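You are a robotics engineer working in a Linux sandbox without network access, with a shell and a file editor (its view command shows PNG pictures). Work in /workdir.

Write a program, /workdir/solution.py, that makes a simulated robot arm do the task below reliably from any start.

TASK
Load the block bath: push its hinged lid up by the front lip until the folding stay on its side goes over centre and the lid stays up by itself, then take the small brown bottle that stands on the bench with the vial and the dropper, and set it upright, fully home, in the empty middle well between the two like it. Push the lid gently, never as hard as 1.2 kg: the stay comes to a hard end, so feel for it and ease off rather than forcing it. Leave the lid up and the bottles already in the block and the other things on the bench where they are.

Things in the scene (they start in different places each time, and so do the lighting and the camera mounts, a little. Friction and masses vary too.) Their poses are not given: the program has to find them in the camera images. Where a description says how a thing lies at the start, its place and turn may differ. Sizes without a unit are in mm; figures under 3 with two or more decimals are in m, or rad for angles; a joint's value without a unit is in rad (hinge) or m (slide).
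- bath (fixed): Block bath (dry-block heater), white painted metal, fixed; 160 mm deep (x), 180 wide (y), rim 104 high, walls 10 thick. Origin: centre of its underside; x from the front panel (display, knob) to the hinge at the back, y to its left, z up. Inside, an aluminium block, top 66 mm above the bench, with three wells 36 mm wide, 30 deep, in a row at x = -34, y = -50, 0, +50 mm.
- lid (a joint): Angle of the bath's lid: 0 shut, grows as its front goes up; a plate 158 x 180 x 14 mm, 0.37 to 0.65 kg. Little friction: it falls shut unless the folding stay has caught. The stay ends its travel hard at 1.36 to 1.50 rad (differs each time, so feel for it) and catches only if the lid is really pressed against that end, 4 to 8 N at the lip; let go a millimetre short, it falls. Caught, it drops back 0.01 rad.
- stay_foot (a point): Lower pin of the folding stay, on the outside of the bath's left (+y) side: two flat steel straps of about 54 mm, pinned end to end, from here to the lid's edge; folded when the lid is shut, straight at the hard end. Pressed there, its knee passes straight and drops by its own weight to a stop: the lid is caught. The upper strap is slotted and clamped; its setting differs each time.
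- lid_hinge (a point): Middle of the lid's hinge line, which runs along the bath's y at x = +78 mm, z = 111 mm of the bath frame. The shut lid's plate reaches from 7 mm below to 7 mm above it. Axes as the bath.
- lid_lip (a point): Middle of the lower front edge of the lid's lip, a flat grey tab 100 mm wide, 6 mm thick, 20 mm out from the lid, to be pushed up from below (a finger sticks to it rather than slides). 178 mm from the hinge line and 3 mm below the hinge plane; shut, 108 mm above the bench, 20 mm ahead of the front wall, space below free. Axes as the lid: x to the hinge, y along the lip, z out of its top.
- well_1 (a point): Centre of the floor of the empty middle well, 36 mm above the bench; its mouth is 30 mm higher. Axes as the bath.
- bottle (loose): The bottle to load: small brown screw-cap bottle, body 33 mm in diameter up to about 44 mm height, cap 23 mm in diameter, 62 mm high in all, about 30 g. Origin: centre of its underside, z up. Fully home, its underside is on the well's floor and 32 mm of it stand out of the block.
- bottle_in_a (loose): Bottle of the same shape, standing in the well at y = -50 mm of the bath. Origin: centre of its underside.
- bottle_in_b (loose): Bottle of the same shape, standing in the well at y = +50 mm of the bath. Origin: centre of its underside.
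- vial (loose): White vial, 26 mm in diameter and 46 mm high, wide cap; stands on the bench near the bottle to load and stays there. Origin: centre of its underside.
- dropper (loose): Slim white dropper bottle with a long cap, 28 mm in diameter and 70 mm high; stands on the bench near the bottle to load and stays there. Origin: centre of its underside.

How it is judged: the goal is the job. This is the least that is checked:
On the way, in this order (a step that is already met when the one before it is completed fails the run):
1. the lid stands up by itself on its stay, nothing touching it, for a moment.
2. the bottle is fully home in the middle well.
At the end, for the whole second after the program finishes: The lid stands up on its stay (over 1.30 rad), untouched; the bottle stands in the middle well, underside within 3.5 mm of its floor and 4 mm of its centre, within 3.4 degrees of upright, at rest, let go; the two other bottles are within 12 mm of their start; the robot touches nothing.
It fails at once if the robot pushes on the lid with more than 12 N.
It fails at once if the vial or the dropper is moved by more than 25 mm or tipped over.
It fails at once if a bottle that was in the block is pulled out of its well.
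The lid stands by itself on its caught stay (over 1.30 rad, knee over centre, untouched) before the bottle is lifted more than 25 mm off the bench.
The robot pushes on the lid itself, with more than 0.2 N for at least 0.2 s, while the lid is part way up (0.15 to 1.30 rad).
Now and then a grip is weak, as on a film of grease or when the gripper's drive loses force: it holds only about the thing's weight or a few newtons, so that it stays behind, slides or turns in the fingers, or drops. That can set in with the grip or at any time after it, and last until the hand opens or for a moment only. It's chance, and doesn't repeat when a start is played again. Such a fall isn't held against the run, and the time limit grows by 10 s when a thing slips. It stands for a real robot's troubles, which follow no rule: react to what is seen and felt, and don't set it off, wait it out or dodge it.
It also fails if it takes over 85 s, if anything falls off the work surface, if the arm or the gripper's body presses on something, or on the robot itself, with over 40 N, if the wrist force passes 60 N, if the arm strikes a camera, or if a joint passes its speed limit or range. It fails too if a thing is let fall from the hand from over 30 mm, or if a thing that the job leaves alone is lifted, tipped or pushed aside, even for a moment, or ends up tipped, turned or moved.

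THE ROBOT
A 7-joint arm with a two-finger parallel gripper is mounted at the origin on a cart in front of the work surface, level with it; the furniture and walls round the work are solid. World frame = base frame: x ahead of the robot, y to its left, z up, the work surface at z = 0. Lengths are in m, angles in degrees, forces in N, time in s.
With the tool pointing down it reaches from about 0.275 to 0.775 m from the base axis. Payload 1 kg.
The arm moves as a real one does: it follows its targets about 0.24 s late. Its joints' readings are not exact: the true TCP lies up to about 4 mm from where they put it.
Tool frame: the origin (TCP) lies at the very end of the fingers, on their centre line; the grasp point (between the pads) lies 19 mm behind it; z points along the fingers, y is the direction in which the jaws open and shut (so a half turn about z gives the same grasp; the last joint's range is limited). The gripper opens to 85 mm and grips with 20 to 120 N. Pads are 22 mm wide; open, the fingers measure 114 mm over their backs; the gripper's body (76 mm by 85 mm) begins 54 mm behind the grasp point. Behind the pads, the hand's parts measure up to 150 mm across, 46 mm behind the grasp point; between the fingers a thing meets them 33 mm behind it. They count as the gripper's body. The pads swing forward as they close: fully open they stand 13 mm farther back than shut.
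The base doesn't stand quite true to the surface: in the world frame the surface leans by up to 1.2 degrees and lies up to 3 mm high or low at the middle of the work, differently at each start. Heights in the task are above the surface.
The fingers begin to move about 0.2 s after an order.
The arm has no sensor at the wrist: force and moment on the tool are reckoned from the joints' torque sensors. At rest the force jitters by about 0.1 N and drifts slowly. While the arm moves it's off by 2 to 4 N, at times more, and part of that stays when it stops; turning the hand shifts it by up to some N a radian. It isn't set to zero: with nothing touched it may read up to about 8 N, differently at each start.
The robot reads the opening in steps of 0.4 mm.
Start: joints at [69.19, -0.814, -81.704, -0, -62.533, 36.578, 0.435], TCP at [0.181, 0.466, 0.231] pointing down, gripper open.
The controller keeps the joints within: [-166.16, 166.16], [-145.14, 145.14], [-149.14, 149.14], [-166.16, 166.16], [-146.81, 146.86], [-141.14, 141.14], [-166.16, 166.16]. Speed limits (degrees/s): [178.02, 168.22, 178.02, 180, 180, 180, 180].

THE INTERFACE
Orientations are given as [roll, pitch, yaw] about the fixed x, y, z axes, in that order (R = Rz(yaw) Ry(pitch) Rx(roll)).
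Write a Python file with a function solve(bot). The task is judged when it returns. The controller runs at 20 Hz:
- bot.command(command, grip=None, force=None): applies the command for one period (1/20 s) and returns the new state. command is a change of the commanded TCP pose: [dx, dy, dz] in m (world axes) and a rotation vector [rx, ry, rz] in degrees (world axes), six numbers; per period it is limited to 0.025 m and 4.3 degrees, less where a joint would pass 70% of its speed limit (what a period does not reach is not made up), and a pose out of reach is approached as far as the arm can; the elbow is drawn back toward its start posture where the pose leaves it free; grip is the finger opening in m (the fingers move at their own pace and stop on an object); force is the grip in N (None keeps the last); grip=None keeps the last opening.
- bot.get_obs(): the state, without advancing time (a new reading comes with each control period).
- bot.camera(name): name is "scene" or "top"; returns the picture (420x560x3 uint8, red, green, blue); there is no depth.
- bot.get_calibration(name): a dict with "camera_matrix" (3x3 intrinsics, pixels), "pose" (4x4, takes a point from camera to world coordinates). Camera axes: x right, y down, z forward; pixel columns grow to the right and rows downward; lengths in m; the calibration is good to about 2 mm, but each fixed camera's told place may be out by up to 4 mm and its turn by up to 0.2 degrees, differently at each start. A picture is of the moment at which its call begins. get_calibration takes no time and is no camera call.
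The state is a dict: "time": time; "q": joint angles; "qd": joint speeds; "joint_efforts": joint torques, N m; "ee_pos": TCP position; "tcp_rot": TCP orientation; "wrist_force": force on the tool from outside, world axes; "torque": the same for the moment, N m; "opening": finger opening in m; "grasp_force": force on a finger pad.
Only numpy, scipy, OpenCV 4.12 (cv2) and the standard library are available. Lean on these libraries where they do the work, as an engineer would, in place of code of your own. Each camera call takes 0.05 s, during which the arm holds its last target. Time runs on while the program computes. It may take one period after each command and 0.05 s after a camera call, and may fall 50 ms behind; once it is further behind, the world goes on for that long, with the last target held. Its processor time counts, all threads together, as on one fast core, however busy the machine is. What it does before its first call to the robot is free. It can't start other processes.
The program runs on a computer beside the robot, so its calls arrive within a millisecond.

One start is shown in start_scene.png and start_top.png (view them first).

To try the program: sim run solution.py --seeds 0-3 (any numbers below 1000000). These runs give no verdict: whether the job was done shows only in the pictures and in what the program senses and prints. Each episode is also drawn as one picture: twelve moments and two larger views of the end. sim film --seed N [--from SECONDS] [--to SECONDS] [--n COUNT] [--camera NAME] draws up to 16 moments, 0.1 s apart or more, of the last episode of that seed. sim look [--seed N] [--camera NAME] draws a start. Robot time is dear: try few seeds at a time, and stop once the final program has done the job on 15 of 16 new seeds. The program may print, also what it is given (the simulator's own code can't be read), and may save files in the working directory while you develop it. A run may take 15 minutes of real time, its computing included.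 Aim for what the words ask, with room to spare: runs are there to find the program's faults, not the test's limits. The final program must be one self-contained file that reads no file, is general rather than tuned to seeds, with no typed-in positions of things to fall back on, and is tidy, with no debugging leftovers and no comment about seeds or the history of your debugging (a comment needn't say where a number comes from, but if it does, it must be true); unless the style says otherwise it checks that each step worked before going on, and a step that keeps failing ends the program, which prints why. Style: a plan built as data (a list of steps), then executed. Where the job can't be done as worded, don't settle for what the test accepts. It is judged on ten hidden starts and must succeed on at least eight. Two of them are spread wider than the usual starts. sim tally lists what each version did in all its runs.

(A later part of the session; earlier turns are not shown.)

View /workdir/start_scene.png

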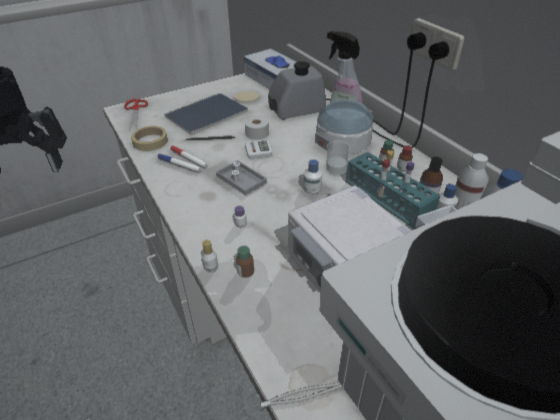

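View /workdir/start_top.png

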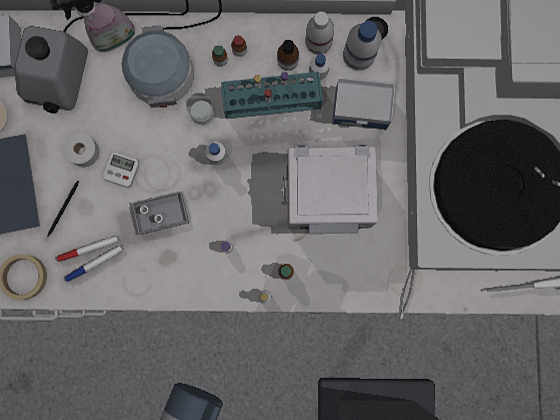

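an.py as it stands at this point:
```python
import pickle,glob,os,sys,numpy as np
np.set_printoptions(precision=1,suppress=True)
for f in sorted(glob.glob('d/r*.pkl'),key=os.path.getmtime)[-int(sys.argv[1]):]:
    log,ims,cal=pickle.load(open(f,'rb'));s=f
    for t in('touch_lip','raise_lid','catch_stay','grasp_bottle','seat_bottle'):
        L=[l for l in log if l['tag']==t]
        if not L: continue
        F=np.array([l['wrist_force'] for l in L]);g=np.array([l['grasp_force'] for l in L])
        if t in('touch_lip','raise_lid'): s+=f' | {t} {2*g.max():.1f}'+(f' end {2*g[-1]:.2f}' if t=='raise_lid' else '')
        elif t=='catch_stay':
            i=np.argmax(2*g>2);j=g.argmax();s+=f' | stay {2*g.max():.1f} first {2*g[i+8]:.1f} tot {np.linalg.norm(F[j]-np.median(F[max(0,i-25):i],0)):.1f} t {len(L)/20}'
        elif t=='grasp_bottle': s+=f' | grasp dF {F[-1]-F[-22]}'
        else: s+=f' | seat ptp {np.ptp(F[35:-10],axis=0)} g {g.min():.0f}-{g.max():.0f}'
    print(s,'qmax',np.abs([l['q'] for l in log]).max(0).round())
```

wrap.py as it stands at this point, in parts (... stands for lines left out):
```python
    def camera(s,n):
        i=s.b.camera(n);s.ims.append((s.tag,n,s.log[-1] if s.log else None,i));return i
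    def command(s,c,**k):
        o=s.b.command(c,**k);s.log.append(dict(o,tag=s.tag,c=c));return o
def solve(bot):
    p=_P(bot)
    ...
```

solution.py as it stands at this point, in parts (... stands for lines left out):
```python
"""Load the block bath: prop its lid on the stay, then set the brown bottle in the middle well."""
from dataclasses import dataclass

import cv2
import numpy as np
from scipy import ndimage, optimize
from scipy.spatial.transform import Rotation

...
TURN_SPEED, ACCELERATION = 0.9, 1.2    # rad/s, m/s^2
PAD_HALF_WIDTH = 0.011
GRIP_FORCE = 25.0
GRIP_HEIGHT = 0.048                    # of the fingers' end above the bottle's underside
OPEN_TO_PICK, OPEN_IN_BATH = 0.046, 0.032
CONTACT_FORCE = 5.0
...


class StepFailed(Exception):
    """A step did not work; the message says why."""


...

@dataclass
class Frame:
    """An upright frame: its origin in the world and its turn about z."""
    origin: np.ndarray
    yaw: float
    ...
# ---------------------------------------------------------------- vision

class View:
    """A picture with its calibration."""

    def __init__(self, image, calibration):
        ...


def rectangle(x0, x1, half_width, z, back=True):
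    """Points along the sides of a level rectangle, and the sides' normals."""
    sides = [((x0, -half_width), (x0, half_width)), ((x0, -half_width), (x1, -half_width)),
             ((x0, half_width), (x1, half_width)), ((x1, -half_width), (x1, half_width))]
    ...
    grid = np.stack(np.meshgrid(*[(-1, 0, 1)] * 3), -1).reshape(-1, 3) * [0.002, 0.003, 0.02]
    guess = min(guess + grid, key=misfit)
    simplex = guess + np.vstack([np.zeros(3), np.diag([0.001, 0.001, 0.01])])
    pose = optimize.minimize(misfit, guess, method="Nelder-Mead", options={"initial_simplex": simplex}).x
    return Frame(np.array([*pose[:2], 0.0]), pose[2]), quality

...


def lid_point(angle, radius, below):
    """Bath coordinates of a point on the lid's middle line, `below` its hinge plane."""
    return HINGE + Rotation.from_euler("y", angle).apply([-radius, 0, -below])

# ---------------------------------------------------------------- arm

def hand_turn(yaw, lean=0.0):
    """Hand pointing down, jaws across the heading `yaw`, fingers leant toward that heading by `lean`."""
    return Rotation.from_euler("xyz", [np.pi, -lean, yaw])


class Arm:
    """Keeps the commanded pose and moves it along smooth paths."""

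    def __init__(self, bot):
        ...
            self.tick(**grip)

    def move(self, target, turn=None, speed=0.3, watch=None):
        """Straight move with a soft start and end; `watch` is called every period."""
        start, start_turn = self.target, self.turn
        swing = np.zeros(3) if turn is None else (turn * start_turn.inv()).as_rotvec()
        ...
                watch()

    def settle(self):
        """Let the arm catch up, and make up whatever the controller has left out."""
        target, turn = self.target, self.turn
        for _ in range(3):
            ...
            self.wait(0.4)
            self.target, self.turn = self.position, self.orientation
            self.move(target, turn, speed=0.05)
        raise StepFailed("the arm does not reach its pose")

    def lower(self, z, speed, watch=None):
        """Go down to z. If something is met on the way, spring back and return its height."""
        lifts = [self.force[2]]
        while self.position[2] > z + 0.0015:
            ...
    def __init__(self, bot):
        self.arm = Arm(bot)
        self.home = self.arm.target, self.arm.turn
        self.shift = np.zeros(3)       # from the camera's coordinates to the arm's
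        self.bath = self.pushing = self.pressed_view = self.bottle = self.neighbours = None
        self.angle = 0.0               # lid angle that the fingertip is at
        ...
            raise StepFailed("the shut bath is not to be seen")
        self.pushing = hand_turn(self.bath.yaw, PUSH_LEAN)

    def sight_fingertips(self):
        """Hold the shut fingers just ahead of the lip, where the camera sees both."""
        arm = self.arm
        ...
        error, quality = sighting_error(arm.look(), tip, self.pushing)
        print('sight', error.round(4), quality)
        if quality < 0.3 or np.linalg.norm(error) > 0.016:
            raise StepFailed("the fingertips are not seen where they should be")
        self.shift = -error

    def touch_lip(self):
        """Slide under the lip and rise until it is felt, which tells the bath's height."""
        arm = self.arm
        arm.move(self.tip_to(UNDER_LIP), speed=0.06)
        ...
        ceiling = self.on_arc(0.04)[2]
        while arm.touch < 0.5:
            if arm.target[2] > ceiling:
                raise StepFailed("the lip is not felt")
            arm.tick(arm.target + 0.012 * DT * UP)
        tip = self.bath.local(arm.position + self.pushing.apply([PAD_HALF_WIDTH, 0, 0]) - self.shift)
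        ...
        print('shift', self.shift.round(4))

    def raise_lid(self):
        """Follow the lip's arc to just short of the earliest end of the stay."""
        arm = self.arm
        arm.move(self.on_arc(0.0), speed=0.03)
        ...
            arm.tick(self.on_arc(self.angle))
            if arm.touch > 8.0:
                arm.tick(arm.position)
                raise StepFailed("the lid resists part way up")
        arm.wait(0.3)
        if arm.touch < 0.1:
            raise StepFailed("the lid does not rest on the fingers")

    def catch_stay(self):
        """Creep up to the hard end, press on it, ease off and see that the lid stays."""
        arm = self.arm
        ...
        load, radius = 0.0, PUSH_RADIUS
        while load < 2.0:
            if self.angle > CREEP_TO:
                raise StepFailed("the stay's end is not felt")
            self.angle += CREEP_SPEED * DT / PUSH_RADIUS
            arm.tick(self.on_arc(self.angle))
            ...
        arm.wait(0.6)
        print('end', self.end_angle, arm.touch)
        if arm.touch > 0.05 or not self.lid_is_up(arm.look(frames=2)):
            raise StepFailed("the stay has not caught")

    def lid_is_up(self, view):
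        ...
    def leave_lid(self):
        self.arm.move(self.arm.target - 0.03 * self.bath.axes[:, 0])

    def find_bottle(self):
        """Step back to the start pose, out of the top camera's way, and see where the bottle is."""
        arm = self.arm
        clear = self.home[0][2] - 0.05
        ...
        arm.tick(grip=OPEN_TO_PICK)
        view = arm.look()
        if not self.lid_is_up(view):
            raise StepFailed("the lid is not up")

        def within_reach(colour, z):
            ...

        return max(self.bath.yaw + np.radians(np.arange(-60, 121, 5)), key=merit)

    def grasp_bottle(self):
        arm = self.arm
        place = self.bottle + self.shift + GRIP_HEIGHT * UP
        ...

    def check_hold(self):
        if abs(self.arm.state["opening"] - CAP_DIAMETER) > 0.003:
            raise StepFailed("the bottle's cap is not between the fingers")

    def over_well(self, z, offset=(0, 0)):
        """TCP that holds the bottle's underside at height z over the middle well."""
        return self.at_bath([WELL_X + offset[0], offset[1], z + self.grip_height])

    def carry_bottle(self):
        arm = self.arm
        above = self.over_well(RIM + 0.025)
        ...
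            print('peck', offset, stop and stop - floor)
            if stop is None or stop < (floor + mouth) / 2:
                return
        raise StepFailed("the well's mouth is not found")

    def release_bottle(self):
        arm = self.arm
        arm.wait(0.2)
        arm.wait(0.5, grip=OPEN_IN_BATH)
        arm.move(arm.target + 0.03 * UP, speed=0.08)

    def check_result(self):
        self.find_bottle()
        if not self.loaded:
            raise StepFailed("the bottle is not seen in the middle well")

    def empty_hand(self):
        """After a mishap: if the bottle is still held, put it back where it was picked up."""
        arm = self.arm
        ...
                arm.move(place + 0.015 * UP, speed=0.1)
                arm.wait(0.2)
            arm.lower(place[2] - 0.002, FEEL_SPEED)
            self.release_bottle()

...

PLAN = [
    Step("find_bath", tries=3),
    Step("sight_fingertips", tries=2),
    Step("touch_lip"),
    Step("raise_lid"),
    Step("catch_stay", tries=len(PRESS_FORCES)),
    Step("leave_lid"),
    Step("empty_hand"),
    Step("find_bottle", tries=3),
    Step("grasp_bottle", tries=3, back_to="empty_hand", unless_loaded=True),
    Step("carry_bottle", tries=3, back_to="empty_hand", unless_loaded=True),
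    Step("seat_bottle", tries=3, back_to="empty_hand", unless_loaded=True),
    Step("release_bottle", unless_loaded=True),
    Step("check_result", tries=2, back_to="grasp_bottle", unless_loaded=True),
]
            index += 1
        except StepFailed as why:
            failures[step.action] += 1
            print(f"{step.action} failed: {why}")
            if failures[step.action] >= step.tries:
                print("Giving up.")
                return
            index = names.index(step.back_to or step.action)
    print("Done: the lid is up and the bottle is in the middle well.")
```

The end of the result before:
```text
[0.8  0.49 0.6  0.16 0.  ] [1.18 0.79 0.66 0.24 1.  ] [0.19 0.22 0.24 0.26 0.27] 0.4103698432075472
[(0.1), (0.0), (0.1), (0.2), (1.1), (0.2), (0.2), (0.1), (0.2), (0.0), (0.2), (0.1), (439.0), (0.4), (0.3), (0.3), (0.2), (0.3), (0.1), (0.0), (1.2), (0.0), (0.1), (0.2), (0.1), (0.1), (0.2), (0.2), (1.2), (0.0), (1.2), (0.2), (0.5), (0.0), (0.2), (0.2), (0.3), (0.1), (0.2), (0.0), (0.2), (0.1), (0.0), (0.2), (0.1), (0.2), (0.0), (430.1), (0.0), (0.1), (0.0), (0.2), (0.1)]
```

```bash
cd /workdir; cat > t7.py <<'E'
import pickle,numpy as np
log=pickle.load(open(f'd/r96622.pkl','rb'))[0]
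np.set_printoptions(precision=2,suppress=True)
L=[l for l in log if l['tag']=='seat_bottle']
for l in L[85:215:2]:print(round(l['time'],2),l['ee_pos']*1e3,l['wrist_force'],l['torque'],round(l['grasp_force'],1))
E
python3 t7.py
```

```text
44.87 [623.04 185.1  110.18] [-1.79 -1.37 -2.19] [ 0.05 -0.21  0.25] 24.6
44.97 [623.13 185.15 109.84] [-2.08 -0.99 -0.47] [ 0.15 -0.12  0.26] 24.8
45.07 [623.28 185.19 109.58] [-2.56 -0.6   1.28] [ 0.22 -0.08  0.27] 25.0
45.17 [623.42 185.27 109.3 ] [-2.91 -0.18  3.19] [ 0.33 -0.03  0.29] 25.2
45.27 [623.52 185.28 109.14] [-3.01  0.08  3.77] [0.44 0.01 0.29] 25.2
45.37 [623.51 185.29 109.13] [-3.03  0.07  3.8 ] [0.44 0.01 0.29] 25.2
45.47 [623.51 185.3  109.14] [-2.97  0.1   3.82] [0.45 0.02 0.29] 25.2
45.57 [623.52 185.29 109.14] [-3.01  0.1   3.81] [0.45 0.01 0.3 ] 25.2
45.67 [623.52 185.29 109.14] [-3.01  0.11  3.84] [0.45 0.01 0.3 ] 25.2
45.77 [623.51 185.29 109.14] [-3.03  0.07  3.87] [0.44 0.01 0.3 ] 25.2
45.87 [623.51 185.29 109.14] [-2.98  0.13  3.77] [0.44 0.   0.3 ] 25.2
45.97 [623.33 185.23 109.24] [-2.49 -0.33  1.66] [ 0.48 -0.07  0.32] 24.7
46.07 [623.37 185.18 109.58] [-2.37 -1.79 -2.72] [ 0.18 -0.14  0.33] 23.9
46.17 [623.98 185.06 110.25] [-2.69 -2.21 -2.81] [ 0.12 -0.07  0.33] 23.7
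46.27 [624.67 185.06 111.09] [-1.98 -1.61 -2.94] [-0.09 -0.3   0.26] 23.9
46.37 [625.18 185.11 111.63] [-2.37 -1.93 -2.98] [-0.1  -0.28  0.29] 23.9
46.47 [625.23 185.12 111.6 ] [-2.42 -2.02 -3.3 ] [-0.12 -0.31  0.3 ] 23.9
46.57 [625.18 185.09 111.38] [-2.   -2.19 -2.86] [-0.08 -0.25  0.27] 23.9
46.67 [625.12 185.1  111.17] [-2.59 -1.91 -1.74] [-0.06 -0.25  0.3 ] 24.1
46.77 [625.1  185.09 111.08] [-2.6  -1.88 -0.65] [-0.05 -0.23  0.31] 24.3
46.87 [625.08 185.08 110.97] [-3.02 -1.4   0.41] [ 0.04 -0.2   0.32] 24.8
46.97 [625.05 185.1  110.83] [-3.28 -1.1   2.76] [ 0.12 -0.11  0.32] 25.1
47.07 [625.18 185.13 110.75] [-3.63 -0.84  4.55] [ 0.08 -0.    0.27] 25.4
47.17 [625.26 185.14 110.71] [-3.76 -0.81  6.1 ] [0.1  0.08 0.26] 25.6
47.27 [625.24 185.15 110.69] [-3.76 -0.9   5.96] [0.12 0.07 0.27] 25.6
47.37 [625.24 185.15 110.7 ] [-3.66 -0.89  5.99] [0.11 0.07 0.27] 25.6
47.47 [625.34 185.16 110.8 ] [-3.41 -1.23  3.76] [0.07 0.03 0.29] 25.4
47.57 [625.5  185.2  110.98] [-3.35 -2.04  1.13] [-0.01 -0.04  0.31] 25.1
47.67 [625.39 185.17 111.11] [-2.9  -1.68 -0.88] [ 0.05 -0.15  0.31] 24.8
47.77 [625.37 185.16 111.25] [-2.63 -1.77 -2.24] [-0.01 -0.21  0.3 ] 24.7
47.87 [625.31 185.16 111.28] [-2.58 -1.81 -2.3 ] [-0.01 -0.24  0.32] 24.6
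47.97 [624.94 185.03 111.19] [-2.04 -1.99 -2.01] [ 0.01 -0.29  0.32] 24.6
48.07 [624.72 184.95 111.14] [-1.67 -1.81 -1.77] [ 0.02 -0.3   0.29] 24.6
48.17 [624.46 185.15 111.48] [-1.81 -2.5  -2.17] [-0.04 -0.21  0.29] 24.6
48.27 [624.46 185.87 112.39] [-1.84 -2.51 -3.09] [-0.08 -0.28  0.29] 24.6
48.37 [624.46 186.42 113.01] [-2.33 -2.44 -2.62] [-0.07 -0.25  0.33] 24.6
48.47 [624.44 186.7  113.2 ] [-2.24 -2.64 -2.42] [-0.04 -0.23  0.32] 24.6
48.57 [624.4  186.83 113.2 ] [-2.3  -2.54 -2.46] [-0.04 -0.24  0.33] 24.6
48.67 [624.39 186.87 113.2 ] [-2.41 -2.45 -2.39] [-0.05 -0.24  0.32] 24.6
48.77 [624.38 186.91 112.7 ] [-2.93 -2.82 -2.49] [-0.03 -0.27  0.4 ] 24.6
48.87 [623.95 186.78 111.69] [-2.56 -3.4  -2.82] [-0.04 -0.27  0.4 ] 24.6
48.97 [623.69 186.72 110.96] [-3.17 -3.3  -2.32] [-0.01 -0.26  0.44] 24.6
49.07 [623.63 186.7  110.53] [-2.86 -3.37 -1.96] [ 0.01 -0.23  0.42] 24.6
49.17 [623.6  186.68 110.19] [-2.9  -3.2  -2.35] [-0.01 -0.26  0.41] 24.6
49.27 [623.86 186.77 109.9 ] [-3.08 -3.28 -2.28] [-0.01 -0.23  0.42] 24.6
49.37 [624.08 186.86 109.65] [-3.6  -3.02 -2.25] [-0.01 -0.22  0.44] 24.6
49.47 [624.23 186.92 109.38] [-4.05 -2.91 -2.01] [ 0.   -0.18  0.45] 24.6
49.57 [624.35 186.97 109.11] [-4.6  -2.9  -1.29] [ 0.06 -0.11  0.46] 24.6
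49.67 [624.32 186.97 108.23] [-4.48 -2.82 -0.49] [ 0.15 -0.03  0.46] 24.6
49.77 [624.16 186.94 106.9 ] [-4.68 -2.05 -1.31] [ 0.19 -0.06  0.45] 24.5
49.87 [624.01 186.91 105.8 ] [-4.42 -1.78 -0.98] [ 0.2  -0.04  0.42] 24.5
49.97 [623.98 186.9  105.09] [-4.98 -2.14 -0.7 ] [ 0.23 -0.04  0.48] 24.5
50.07 [624.   186.92 104.56] [-5.07 -2.02 -0.27] [0.24 0.01 0.47] 24.5
50.17 [624.01 186.92 104.05] [-5.14 -1.79 -0.4 ] [ 0.23 -0.    0.45] 24.5
50.27 [624.   186.9  103.52] [-5.39 -2.08  0.03] [0.26 0.02 0.48] 24.5
50.37 [623.98 186.92 103.01] [-5.03 -2.23 -0.24] [0.26 0.01 0.47] 24.5
50.47 [623.98 186.92 102.49] [-5.18 -2.01 -0.3 ] [0.23 0.02 0.46] 24.5
50.57 [623.98 186.91 101.99] [-5.35 -1.77 -0.12] [0.23 0.01 0.44] 24.5
50.67 [623.98 186.92 101.49] [-5.11 -1.48  0.04] [0.23 0.06 0.41] 24.5
50.77 [623.98 186.91 100.98] [-5.24 -1.21 -0.05] [0.21 0.04 0.4 ] 24.5
50.87 [623.99 186.9  100.48] [-5.65 -1.29 -0.55] [ 0.18 -0.    0.42] 24.5
50.97 [624.   186.9   99.99] [-5.19 -1.56 -0.73] [0.17 0.01 0.42] 24.5
51.07 [623.99 186.91  99.48] [-5.29 -1.52 -0.7 ] [0.18 0.01 0.42] 24.5
51.17 [623.98 186.9   98.98] [-5.51 -1.97 -0.66] [ 0.19 -0.    0.47] 24.5
51.27 [623.98 186.91  98.48] [-5.44 -1.95 -1.04] [ 0.17 -0.01  0.45] 24.5
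```

```bash
cd /workdir; cat > solution.py <<'E'
"""Load the block bath: prop its lid on the stay, then set the brown bottle in the middle well.

The top camera finds the bath and the bottles. It also sees the fingertips beside the lid's lip,
which ties its coordinates to the arm's. The lip, the stay's end and the well are found by feel.
PLAN, at the end of the file, lists the steps. Lengths are in m, angles in rad, forces in N.
"""
from dataclasses import dataclass

import cv2
import numpy as np
from scipy import ndimage, optimize
from scipy.spatial.transform import Rotation

cv2.setNumThreads(1)

DT = 0.05
UP = np.array([0.0, 0.0, 1.0])

# The bath, in its own frame.
LID_TOP, LIP_TOP, LIP_UNDER, RIM, BLOCK_TOP, WELL_FLOOR = 0.118, 0.114, 0.108, 0.104, 0.066, 0.036
FRONT, HALF_WIDTH = -0.080, 0.090
HINGE = np.array([0.078, 0.0, 0.111])
LIP_DROP, LIP_HALF_WIDTH, LIP_DEPTH = 0.003, 0.050, 0.020
PANEL_INSET = 0.018                     # from the lid's edge to the line round its top panel
WELL_X, WELL_PITCH = -0.034, 0.050

# The bottles. A cap's height is that of the middle of what the top camera sees of it.
GREEN, PURPLE, YELLOW = (110, 175), (245, 305), (30, 60)    # cap hues: bottle, vial, dropper
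CAP_HEIGHT, VIAL_CAP_HEIGHT, DROPPER_CAP_HEIGHT = 0.060, 0.044, 0.066
CAP_DIAMETER, BODY_RADIUS, NEIGHBOUR_RADIUS = 0.023, 0.0165, 0.014

# The arm and the hand.
REACH = 0.80
TURN_SPEED, ACCELERATION = 0.9, 1.2
PAD_HALF_WIDTH = 0.011

# Pushing the lid.
PUSH_LEAN = np.radians(42)              # of the fingers from the vertical; flatter folds the elbow too far
PUSH_RADIUS = 0.168                     # from the hinge to the middle of the lip
UNDER_LIP = (-0.090, 0.0, 0.087)        # where the fingers' end waits before it rises
STAND_OFF = 0.044                       # back from there along the fingers, to be seen by the camera
RAISE_TIME, CREEP_SPEED = 4.0, 0.003
CREEP_FROM, CREEP_TO, EASE_OFF = 1.31, 1.58, 0.10
PRESS_FORCES = (8.3, 9.0, 9.5)          # one for each try
STAY_STIFFNESS = 5000.0                 # N/m, on the high side so that a step falls short
PRESS_RISE = 0.35                       # outward per unit of advance, to keep friction on the lip small

# Handling the bottle.
GRIP_FORCE = 25.0
GRIP_HEIGHT = 0.048                     # of the fingers' end above the bottle's underside
OPEN_TO_PICK, OPEN_TO_RELEASE = 0.046, 0.032
CARRY_HEIGHT = RIM + 0.025
CONTACT_FORCE, FEEL_SPEED = 5.0, 0.005
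SEARCH = [(r * np.cos(a), r * np.sin(a)) for r, count in ((0.0, 1), (0.0022, 6), (0.0042, 10))
          for a in np.linspace(0, 2 * np.pi, count, endpoint=False)]


class StepFailed(Exception):
    """A step did not work; the message says why."""


# ---------------------------------------------------------------- geometry

def unit(v):
    return v / np.linalg.norm(v)


def at_height(point, z):
    return np.array([point[0], point[1], z])


def eased(seconds):
    """Shares from 0 to 1 with a soft start and end, one for each control period."""
    return (1 - np.cos(np.linspace(0, np.pi, int(seconds / DT) + 2)[1:])) / 2


@dataclass
class Frame:
    """An upright frame: its origin in the world and its turn about z."""
    origin: np.ndarray
    yaw: float

    @property
    def axes(self):
        return Rotation.from_euler("z", self.yaw).as_matrix()

    def world(self, points):
        return np.asarray(points) @ self.axes.T + self.origin

    def local(self, points):
        return (np.asarray(points) - self.origin) @ self.axes


def rectangle(x0, x1, half_width, z, back=True):
    """Points along the sides of a level rectangle, and the sides' normals."""
    sides = [((x0, -half_width), (x0, half_width)), ((x0, -half_width), (x1, -half_width)),
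             ((x0, half_width), (x1, half_width)), ((x1, -half_width), (x1, half_width))]
    points, normals = [], []
    for a, b in np.array(sides if back else sides[:3]):
        count = round(np.linalg.norm(b - a) / 0.002)
        points += [(*p, z) for p in np.linspace(a, b, count)]
        normals += [(*unit(b - a)[::-1], 0.0)] * count
    return np.array(points), np.array(normals)


def lid_point(angle, radius, below):
    """Bath coordinates of a point on the lid's middle line, `below` its hinge plane."""
    return HINGE + Rotation.from_euler("y", angle).apply([-radius, 0, -below])


def hand_turn(yaw, lean=0.0):
    """Hand pointing down, jaws across the heading `yaw`, fingers leant toward that heading by `lean`."""
    return Rotation.from_euler("xyz", [np.pi, -lean, yaw])


# ---------------------------------------------------------------- vision

class View:
    """A picture with its calibration."""

    def __init__(self, image, calibration):
        self.image = np.asarray(image, np.float32)
        self.grey = self.image.mean(axis=2)
        pose = np.asarray(calibration["pose"])
        self.eye = pose[:3, 3]
        self.matrix = np.asarray(calibration["camera_matrix"]) @ np.linalg.inv(pose)[:3]

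    def pixel(self, points):
        h = np.asarray(points) @ self.matrix[:, :3].T + self.matrix[:, 3]
        return h[..., :2] / h[..., 2:]

    def point(self, pixel, z):
        """The point at height z that is seen at this pixel."""
        ray = np.linalg.solve(self.matrix[:, :3], [*pixel, 1.0])
        return self.eye + ray * (z - self.eye[2]) / ray[2]

    def sample(self, layer, points):
        return ndimage.map_coordinates(layer, self.pixel(points).T[::-1], order=1, mode="nearest")

    def plane(self, centre, down, across, size, step):
        """Log brightness on a square round `centre`; rows advance along `down`, columns along `across`."""
        corner = centre - (down + across) * step * (size - 1) / 2
        to_world = np.vstack([np.c_[across * step, down * step, corner], [0, 0, 1]])
        return np.log(5 + cv2.warpPerspective(self.grey, self.matrix @ to_world, (size, size),
                                              flags=cv2.INTER_LINEAR | cv2.WARP_INVERSE_MAP,
                                              borderMode=cv2.BORDER_REPLICATE))

    def spots(self, hues):
        """Pixel centres of the cap-sized spots of one colour."""
        hue, saturation, value = cv2.split(cv2.cvtColor(self.image / 255, cv2.COLOR_RGB2HSV))
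        mask = (hue > hues[0]) & (hue < hues[1]) & (saturation > 0.18) & (value > 0.10)
        _, _, stats, centres = cv2.connectedComponentsWithStats(mask.astype(np.uint8))
        return [centre for centre, area in zip(centres, stats[:, cv2.CC_STAT_AREA]) if 20 < area < 220]


def outline_candidates(view, points, normals, count):
    """The likeliest (x, y, yaw) within reach of a level outline, whose edges must fit in both directions."""
    step, size, half = 0.002, 501, 55
    cells = np.rint(points[:, :2] / step).astype(int) + half
    templates = np.zeros((2, 2 * half + 1, 2 * half + 1), np.float32)
    for template, weights in zip(templates, normals.T):
        np.add.at(template, tuple(cells.T), weights / weights.sum())
    middle = view.point(np.array(view.grey.shape[::-1]) / 2, LID_TOP)
    offsets = (np.arange(half, size - half) - (size - 1) / 2) * step
    peaks = []
    for yaw in np.radians(np.arange(-36, 37, 2)):
        frame = Frame(middle, yaw)
        plan = view.plane(middle, *frame.axes.T[:2], size, step)
        along_x, along_y = (np.tanh(4 * np.abs(cv2.Sobel(plan, -1, *d))) for d in ((0, 1), (1, 0)))
        score = np.minimum(cv2.matchTemplate(along_x - along_y, templates[0], cv2.TM_CCORR),
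                           cv2.matchTemplate(along_y - along_x, templates[1], cv2.TM_CCORR))
        base = frame.local([0, 0, 0])
        score[np.hypot(offsets[:, None] - base[0], offsets - base[1]) > REACH] = 0
        for row, col in np.argwhere((score == cv2.dilate(score, np.ones((7, 7)))) & (score > 0.12)):
            peaks.append((score[row, col], *frame.world([offsets[row], offsets[col], 0])[:2], yaw))
    return [np.array(peak[1:]) for peak in sorted(peaks, reverse=True)[:count]]


def locate_bath(view):
    """Frame of the shut bath, from the edges of its lid and lip and the dark line round the lid's panel."""
    lid = rectangle(FRONT, HINGE[0], HALF_WIDTH, LID_TOP)
    lip = rectangle(FRONT - LIP_DEPTH, FRONT, LIP_HALF_WIDTH, LIP_TOP, back=False)
    edges, normals = (np.vstack([a, b, b]) for a, b in zip(lid, lip))
    panel, panel_normals = rectangle(FRONT + PANEL_INSET, HINGE[0] - PANEL_INSET, HALF_WIDTH - PANEL_INSET, LID_TOP)
    brightness = np.log(view.grey + 5)

    def misfit(pose):
        frame = Frame(at_height(pose, 0.0), pose[2])
        inner, outer = (view.sample(brightness, frame.world(edges + s * normals)) for s in (-0.0012, 0.0012))
        a, line, b = (view.sample(brightness, frame.world(panel + s * panel_normals)) for s in (-0.003, 0, 0.003))
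        return -np.tanh(np.abs(inner - outer) / 0.25).mean() - np.tanh((np.minimum(a, b) - line) / 0.1).mean()

    def refine(guess):
        grid = np.stack(np.meshgrid(*[(-1, 0, 1)] * 3), -1).reshape(-1, 3) * [0.002, 0.002, 0.02]
        guess = min(guess + grid, key=misfit)
        simplex = guess + np.vstack([np.zeros(3), np.diag([0.001, 0.001, 0.01])])
        return optimize.minimize(misfit, guess, method="Nelder-Mead",
                                 options={"initial_simplex": simplex, "xatol": 3e-4, "fatol": 1e-3})

    guesses = outline_candidates(view, np.vstack([edges, panel]), np.vstack([normals, panel_normals]), 8)
    best = min(map(refine, guesses), key=lambda fit: fit.fun, default=None)
    if best is None or -best.fun < 0.6:
        raise StepFailed("the shut bath is not seen")
    return Frame(at_height(best.x, 0.0), best.x[2])


def locate_fingertips(view, tip, hand):
    """Where the camera sees the upper edge of the shut fingers' end, which the arm puts at `tip`."""
    step, size = 0.0005, 201
    right, ahead = hand.apply([0, 1, 0]), hand.apply([0, 0, 1])

    # Two dark fingers, their light pads, and a dark line between the pads.
    along, across = np.mgrid[-0.032:0.006:step, -0.020:0.0202:step]
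    fingers = (np.abs(across) > 0.007) & (np.abs(across) < 0.0138) & (along < -0.0075)
    line = (np.abs(across) < 0.0012) & (along < 0)
    model = cv2.GaussianBlur(1 - (fingers | line).astype(np.float32), (0, 0), 1.5)

    slopes = zip(np.gradient(view.plane(tip, ahead, right, size, step)), np.gradient(model))
    score = sum(cv2.matchTemplate(np.tanh(seen / 0.1), wanted / np.abs(wanted).sum() / 2, cv2.TM_CCORR)
                for seen, wanted in slopes)
    _, quality, _, (col, row) = cv2.minMaxLoc(score)
    offset = (np.array([row, col]) - (size - 1) / 2) * step - [along[0, 0], across[0, 0]]
    seen = view.point(view.pixel(tip + offset @ [ahead, right]), tip[2])
    if quality < 0.38 or np.linalg.norm(seen - tip) > 0.016:
        raise StepFailed("the fingertips are not seen where they should be")
    return seen


def lid_has_stayed(before, after, bath, angle):
    """Whether the lid's front edge, at `angle` in the first picture, is about as high in the second."""
    sides = np.outer(np.r_[np.linspace(-0.085, -0.035, 15), np.linspace(0.035, 0.085, 15)], [0, 1, 0])
    turns = angle + np.arange(-0.12, 0.12, 0.004)

    def strip(view, drop):
        points = lid_point(turns - drop, HINGE[0] - FRONT, 0)[:, None] + sides
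        return view.sample(view.grey, bath.world(points.reshape(-1, 3)))

    reference = strip(before, 0)
    likeness, drop = max((np.corrcoef(reference, strip(after, d))[0, 1], d) for d in np.arange(-0.02, 0.2, 0.01))
    return likeness > 0.6 and drop < 0.055


# ---------------------------------------------------------------- arm

class Arm:
    """Keeps the commanded pose and moves it along smooth paths."""

    def __init__(self, bot):
        self.bot = bot
        self.state = bot.get_obs()
        self.target, self.turn = self.position, self.orientation

    @property
    def position(self):
        return np.array(self.state["ee_pos"])

    @property
    def orientation(self):
        return Rotation.from_euler("xyz", self.state["tcp_rot"], degrees=True)

    @property
    def force(self):
        return np.array(self.state["wrist_force"])

    @property
    def touch(self):
        """What presses on the shut, empty fingers; the two pads share it."""
        return 2 * self.state["grasp_force"]

    def look(self, name="top", frames=3):
        image = np.mean([self.bot.camera(name) for _ in range(frames)], axis=0)
        return View(image, self.bot.get_calibration(name))

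    def tick(self, target=None, turn=None, **grip):
        target = self.target if target is None else target
        turn = self.turn if turn is None else turn
        change = [*(target - self.target), *(turn * self.turn.inv()).as_rotvec(degrees=True)]
        self.state = self.bot.command(change, **grip)
        self.target, self.turn = target, turn

    def wait(self, seconds, **grip):
        for _ in range(round(seconds / DT)):
            self.tick(**grip)

    def move(self, target, turn=None, speed=0.3, watch=None):
        """Straight move with a soft start and end; `watch` is called every period."""
        start, start_turn = self.target, self.turn
        swing = np.zeros(3) if turn is None else (turn * start_turn.inv()).as_rotvec()
        distance = np.linalg.norm(target - start)
        seconds = max(np.pi / 2 * max(distance / speed, np.linalg.norm(swing) / TURN_SPEED),
                      np.pi * np.sqrt(distance / (2 * ACCELERATION)), 0.15)
        for u in eased(seconds):
            self.tick(start + u * (target - start), Rotation.from_rotvec(u * swing) * start_turn)
            if watch:
                watch()

    def settle(self):
        """Let the arm catch up, and make up whatever the controller has left out."""
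        target, turn = self.target, self.turn
        for _ in range(3):
            for _ in range(4):
                self.wait(0.4)
                if (np.linalg.norm(self.position - target) < 0.003
                        and (self.orientation * turn.inv()).magnitude() < 0.01):
                    return
            self.target, self.turn = self.position, self.orientation
            self.move(target, turn, speed=0.05)
        raise StepFailed("the arm does not reach its pose")

    def lower(self, z, speed, watch=None):
        """Go down to z. If something is met on the way, spring back and return its height."""
        lifts = [self.force[2]]
        while self.position[2] > z + 0.0015 and self.target[2] > z - 0.004:
            self.tick(self.target - UP * speed * DT)
            lifts.append(self.force[2])
            if lifts[-1] - np.median(lifts[-24:]) > CONTACT_FORCE:
                height = self.position[2]
                self.tick(at_height(self.target, height + 0.001))
                return height
            if watch:
                watch()
        return None


# ---------------------------------------------------------------- steps

class Job:
    """What is known so far, and the plan's steps. Places are kept as the top camera sees them."""

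    def __init__(self, bot):
        self.arm = Arm(bot)
        self.home = self.arm.target, self.arm.turn
        self.shift = np.zeros(3)        # from the camera's coordinates to the arm's
        self.bath = self.pushing = None
        self.angle = 0.0                # the lid angle that the fingertips are at
        self.end_angle = self.pressed_view = None
        self.presses = iter(PRESS_FORCES)
        self.bottle, self.neighbours = None, []
        self.grip_height = GRIP_HEIGHT
        self.gripping = self.loaded = False

    # The lid

    @property
    def tip_offset(self):
        """From the TCP to the upper edge of the fingers' end, which does the pushing."""
        return self.pushing.apply([PAD_HALF_WIDTH, 0, 0])

    def tip_to(self, point):
        return self.bath.world(point) + self.shift - self.tip_offset

    def on_arc(self, angle, radius=PUSH_RADIUS):
        return self.tip_to(lid_point(angle, radius, LIP_DROP))

    def find_bath(self):
        self.bath = locate_bath(self.arm.look())
        self.pushing = hand_turn(self.bath.yaw, PUSH_LEAN)

    def sight_fingertips(self):
        """Hold the shut fingers just ahead of the lip, where the camera sees them."""
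        arm = self.arm
        arm.tick(grip=0.0, force=GRIP_FORCE)
        place = self.tip_to(UNDER_LIP) - self.pushing.apply([0, 0, STAND_OFF])
        arm.move(place + 0.04 * UP, self.pushing)
        arm.move(place)
        arm.settle()
        tip = arm.position + self.tip_offset
        self.shift = tip - locate_fingertips(arm.look(), tip, self.pushing)

    def touch_lip(self):
        """Slide under the lip and rise until it is felt, which tells the bath's height."""
        arm = self.arm
        arm.move(self.tip_to(UNDER_LIP), speed=0.06)
        arm.wait(0.2)
        if arm.touch > 5.0:
            raise StepFailed("the fingers meet something on their way under the lip")
        while arm.touch < 0.5:
            if arm.target[2] > self.on_arc(0.04)[2]:
                raise StepFailed("the lip is not felt")
            arm.tick(arm.target + 0.012 * DT * UP)
        tip = self.bath.local(arm.position + self.tip_offset - self.shift)
        depth = tip[0] - (FRONT - LIP_DEPTH)
        self.shift[2] += tip[2] + depth / np.tan(PUSH_LEAN) - LIP_UNDER

    def raise_lid(self):
        """Follow the lip's arc to just short of the earliest end of the stay."""
        arm = self.arm
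        arm.move(self.on_arc(0.0), speed=0.03)
        for u in eased(RAISE_TIME):
            self.angle = u * CREEP_FROM
            arm.tick(self.on_arc(self.angle))
            if arm.touch > 8.0:
                arm.tick(self.on_arc(max(self.angle - 0.12, 0.0)))
                raise StepFailed("the lid resists part way up")
        arm.wait(0.3)
        if arm.touch < 0.1:
            raise StepFailed("the lid does not rest on the fingers")

    def creep_to_end(self):
        """Go on slowly until the stay's end is felt; returns the wrist's reading just before it."""
        arm = self.arm
        if self.end_angle is not None:
            self.angle = self.end_angle - 0.035
            arm.move(self.on_arc(self.angle), speed=0.02)
            arm.wait(0.3)
        forces = []
        while self.angle < CREEP_TO:
            self.angle += CREEP_SPEED * DT / PUSH_RADIUS
            arm.tick(self.on_arc(self.angle))
            forces.append(arm.force)
            free = np.median(forces[-25:], axis=0)
            if arm.touch > 2.0 or (free - arm.force) @ self.bath.axes[:, 0] > 3.5:
                return free
        raise StepFailed("the stay's end is not felt")

    def catch_stay(self):
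        """Press on the stay's end in small steps, ease off, and see and feel that the lid stays."""
        arm = self.arm
        goal = next(self.presses)
        free = self.creep_to_end()
        arm.wait(0.4)
        radius = PUSH_RADIUS
        for _ in range(20):
            load = max(arm.touch, np.linalg.norm(free - arm.force) - 1.5)
            if load > goal:
                break
            advance = np.clip((goal - load) / STAY_STIFFNESS, 0.0001, 0.0004)
            self.angle += advance / PUSH_RADIUS
            radius += PRESS_RISE * advance
            arm.tick(self.on_arc(self.angle, radius))
            arm.wait(0.3)
        self.end_angle = self.angle
        self.pressed_view = arm.look(frames=2)

        # The first move back is brisk and outward, or the joints, sticking unevenly, drag on the lip.
        arm.tick(self.on_arc(self.angle - 0.02, radius + 0.001))
        self.angle -= EASE_OFF
        arm.move(self.on_arc(self.angle), speed=0.02)
        arm.wait(0.6)
        if arm.touch > 0.05 or not self.lid_is_up(arm.look(frames=2)):
            raise StepFailed("the stay has not caught")

    def lid_is_up(self, view):
        return lid_has_stayed(self.pressed_view, view, self.bath, self.end_angle)

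    def leave_lid(self):
        self.arm.move(self.arm.target - 0.03 * self.bath.axes[:, 0])

    # The bottle

    def find_bottle(self):
        """Step back to the start pose, out of the top camera's way, and see where the bottle is."""
        arm = self.arm
        clear = self.home[0][2] - 0.05
        if arm.target[2] < clear:
            arm.move(at_height(arm.target, clear), speed=0.15)
        arm.move(*self.home)
        arm.tick(grip=OPEN_TO_PICK)
        view = arm.look()
        if not self.lid_is_up(view):
            raise StepFailed("the lid is not up")

        def within_reach(hues):
            return [spot for spot in view.spots(hues) if np.hypot(*view.point(spot, 0.0)[:2]) < REACH]

        def in_bath(spot):
            return self.bath.local(view.point(spot, WELL_FLOOR + CAP_HEIGHT))[:2]

        def from_well(spot, y):
            return np.linalg.norm(in_bath(spot) - [WELL_X, y])

        caps = [spot for spot in within_reach(GREEN)
                if min(from_well(spot, -WELL_PITCH), from_well(spot, WELL_PITCH)) > 0.008]
        if len(caps) != 1:
            raise StepFailed(f"{len(caps)} caps like the bottle's are seen")
        cap = caps[0]
        self.loaded = from_well(cap, 0.0) < 0.004
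        ground = BLOCK_TOP if np.all(np.abs(in_bath(cap)) < [-FRONT, HALF_WIDTH]) else 0.0
        self.bottle = view.point(cap, ground + CAP_HEIGHT) - CAP_HEIGHT * UP
        self.neighbours = ([view.point(spot, VIAL_CAP_HEIGHT) for spot in within_reach(PURPLE)]
                           + [view.point(spot, DROPPER_CAP_HEIGHT) for spot in within_reach(YELLOW)])

    def picking_turn(self):
        """The hand's turn nearest the bath's that keeps it clear of what stands round the bottle."""
        outline = self.bath.world(rectangle(FRONT, HINGE[0], HALF_WIDTH + 0.015, 0.0)[0])
        knuckles, fingers = (0.040, 0.075), (0.014, 0.038)      # half sizes, seen from above

        def merit(yaw):
            def gap(points, half_size):
                outside = np.abs(Frame(self.bottle, yaw).local(points)[:, :2]) - half_size
                return np.linalg.norm(np.maximum(outside, 0), axis=1).min()

            room = [gap(outline, knuckles)] + [gap([p], fingers) - NEIGHBOUR_RADIUS for p in self.neighbours]
            return min(*room, 0.012) - 0.002 * abs(yaw - self.bath.yaw)

        if self.bottle[2] > BLOCK_TOP / 2:
            return hand_turn(self.bath.yaw)
        return hand_turn(max(self.bath.yaw + np.radians(np.arange(-60, 121, 5)), key=merit))

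    def grasp_bottle(self):
        """Take the bottle by its cap."""
        arm = self.arm
        place = self.bottle + self.shift + GRIP_HEIGHT * UP
        arm.move(place + 0.07 * UP, self.picking_turn())
        arm.move(place + 0.025 * UP)
        arm.settle()
        for _ in range(4):
            arm.move(place, speed=0.06)
            arm.wait(0.2)
            arm.wait(0.7, grip=0.0, force=GRIP_FORCE)
            self.check_hold()
            on_shoulder = arm.state["opening"] > CAP_DIAMETER + 0.0005
            if not on_shoulder and arm.state["grasp_force"] > GRIP_FORCE / 2:
                self.grip_height = (place - self.bottle - self.shift)[2]
                self.gripping = True
                return
            arm.wait(0.5, grip=OPEN_TO_PICK)
            if on_shoulder:
                place = place + 0.004 * UP
        raise StepFailed("the fingers get no firm hold on the cap")

    def check_hold(self):
        if self.arm.state["opening"] < CAP_DIAMETER - 0.004:
            raise StepFailed("the bottle's cap is not between the fingers")

    def over_well(self, z, offset=(0.0, 0.0)):
        """The TCP that holds the bottle's underside at height z over the middle well."""
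        return self.bath.world([WELL_X + offset[0], offset[1], z + self.grip_height]) + self.shift

    def carry_bottle(self):
        arm = self.arm
        above = self.over_well(CARRY_HEIGHT)
        arm.move(at_height(arm.target, above[2]), speed=0.15, watch=self.check_hold)
        arm.move(above, hand_turn(self.bath.yaw), speed=0.2, watch=self.check_hold)
        arm.settle()
        self.check_hold()

    def seat_bottle(self):
        """Go down to the well's floor; on meeting its rim instead, try a little to one side."""
        arm = self.arm
        floor, mouth = self.over_well(WELL_FLOOR)[2], self.over_well(BLOCK_TOP)[2]
        arm.move(at_height(arm.target, mouth + 0.018), speed=0.08, watch=self.check_hold)
        arm.wait(0.2)
        stop = arm.lower(mouth + 0.008, 2 * FEEL_SPEED, self.check_hold)
        for offset in SEARCH:
            if stop is not None:
                arm.move(at_height(arm.target, max(stop, mouth - 0.003) + 0.0035))
                arm.wait(0.15)
                arm.move(at_height(self.over_well(0.0, offset), arm.target[2]))
            stop = arm.lower(floor - 0.009, FEEL_SPEED, self.check_hold)
            if stop is None or stop < (floor + mouth) / 2:      # a weak grip may slide instead of feeling the floor
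                return
        raise StepFailed("the well's mouth is not found")

    def release_bottle(self):
        arm = self.arm
        arm.wait(0.2)
        arm.wait(0.5, grip=OPEN_TO_RELEASE)
        self.gripping = False
        arm.move(arm.target + 0.03 * UP, speed=0.08)

    def check_result(self):
        self.find_bottle()
        if not self.loaded:
            raise StepFailed("the bottle is not seen in the middle well")

    def empty_hand(self):
        """After a mishap, put the bottle back where it was picked up if it is still held."""
        arm = self.arm
        if not self.gripping:
            return
        arm.wait(0.4)
        if arm.state["opening"] > CAP_DIAMETER / 2:
            place = self.bottle + self.shift + self.grip_height * UP
            if np.linalg.norm((arm.target - place)[:2]) > 0.005:
                high = self.over_well(CARRY_HEIGHT)[2]
                arm.move(at_height(arm.target, high), speed=0.1)
                arm.move(at_height(place, high), self.picking_turn(), speed=0.2)
            if arm.target[2] > place[2] + 0.015:
                arm.move(place + 0.015 * UP, speed=0.1)
                arm.wait(0.2)
            arm.lower(place[2] - 0.002, FEEL_SPEED)
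            self.release_bottle()
        self.gripping = False


# ---------------------------------------------------------------- plan

@dataclass
class Step:
    action: str                         # a method of Job
    tries: int = 1
    back_to: str = ""                   # where to go on after a failure; by default the step itself
    unless_loaded: bool = False         # left out once the bottle is seen in the well


PLAN = [
    Step("find_bath", tries=3),
    Step("sight_fingertips", tries=2),
    Step("touch_lip"),
    Step("raise_lid"),
    Step("catch_stay", tries=len(PRESS_FORCES)),
    Step("leave_lid"),
    Step("empty_hand"),
    Step("find_bottle", tries=3),
    Step("grasp_bottle", tries=3, back_to="empty_hand", unless_loaded=True),
    Step("carry_bottle", tries=3, back_to="empty_hand", unless_loaded=True),
    Step("seat_bottle", tries=3, back_to="empty_hand", unless_loaded=True),
    Step("release_bottle", unless_loaded=True),
    Step("check_result", tries=3, back_to="find_bottle", unless_loaded=True),
]


def solve(bot):
    job = Job(bot)
    names = [step.action for step in PLAN]
    failures = dict.fromkeys(names, 0)
    index = 0
    while index < len(PLAN):
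        step = PLAN[index]
        try:
            if not (step.unless_loaded and job.loaded):
                getattr(job, step.action)()
            index += 1
        except StepFailed as why:
            failures[step.action] += 1
            print(f"{step.action} failed: {why}")
            if failures[step.action] >= step.tries:
                print(f"Giving up at {step.action}: {why}")
                return
            index = names.index(step.back_to or step.action)
    print("Done: the lid is up and the bottle is in the middle well.")
E
python3 - <<'E'
s=open('wrap.py').read()
s=s.replace("    p=_P(bot)\n","""    p=_P(bot)
    for st in PLAN:
        def mk(f,n):
            def g(self):
                p.tag=n;return f(self)
            return g
        setattr(Job,st.action,mk(getattr(Job,st.action),st.action))
""").replace("        o=s.b.command(c,**k)","""        if DROP is not None and s.tag=='carry_bottle':
            s.n+=1
            if DROP<=s.n<DROP+4:k=dict(grip=.027)
            if s.n==DROP+4:k=dict(grip=0.)
        o=s.b.command(c,**k)""")
open('wrap.py','w').write(s)
E
for x in "13 1" "15 30" "16 42"; do set -- $x; (cat solution.py wrap.py; echo "DROP=$2") > dev.py; sim run dev.py --seeds $1; done; python3 an.py 3
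```

```text
seed 13: ran (56.26 s, 0.41 s of it while the program computed)
  peaks (forces smoothed over 0.04 s; joint_speed as a share of its limit): {'wrist_N': 8.61, 'joint_speed': 0.24}
  printed:
    Done: the lid is up and the bottle is in the middle well.
    log 43134
seed 13 drawn, picture: /workdir/pics/film_71_13.png
1 run
seed 15: ran (64.86 s, 0.36 s of it while the program computed)
  peaks (forces smoothed over 0.04 s; joint_speed as a share of its limit): {'wrist_N': 8.53, 'joint_speed': 0.25}
  printed:
    carry_bottle failed: the bottle's cap is not between the fingers
    grasp_bottle failed: the bottle's cap is not between the fingers
    grasp_bottle failed: the bottle's cap is not between the fingers
    grasp_bottle failed: the bottle's cap is not between the fingers
    Giving up at grasp_bottle: the bottle's cap is not between the fingers
    log 16668
seed 15 drawn, picture: /workdir/pics/film_72_15.png
1 run
seed 16: ran (60.36 s, 0.46 s of it while the program computed)
  peaks (forces smoothed over 0.04 s; joint_speed as a share of its limit): {'wrist_N': 9.7, 'joint_speed': 0.23}
  printed:
    carry_bottle failed: the bottle's cap is not between the fingers
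    Done: the lid is up and the bottle is in the middle well.
    log 75264
seed 16 drawn, picture: /workdir/pics/film_73_16.png
1 run
d/r43134.pkl | touch_lip 1.5 | raise_lid 2.0 end 0.50 | stay 8.5 first 3.9 tot 8.4 t 16.3 | grasp dF [ 0.3 -2.   5.8] | seat ptp [2.9 5.5 3.6] g 24-25 qmax [ 69.  41. 120.  47.  63.  52.  81.]
d/r16668.pkl | touch_lip 1.7 | raise_lid 2.2 end 0.59 | stay 8.4 first 3.9 tot 7.8 t 14.15 | grasp dF [ 0.1 -1.4 -0.1] qmax [ 69.  49. 117.  47.  63.  60.  88.]
d/r75264.pkl | touch_lip 2.0 | raise_lid 4.2 end 0.71 | stay 8.5 first 3.9 tot 8.9 t 11.1 | grasp dF [-3.9  0.4  6.1] | seat ptp [2.9 2.7 4.1] g 24-25 qmax [ 69.  27. 127.  45.  64.  43.  77.]
```

View /workdir/pics/film_72_15.png

View /workdir/pics/film_73_16.png

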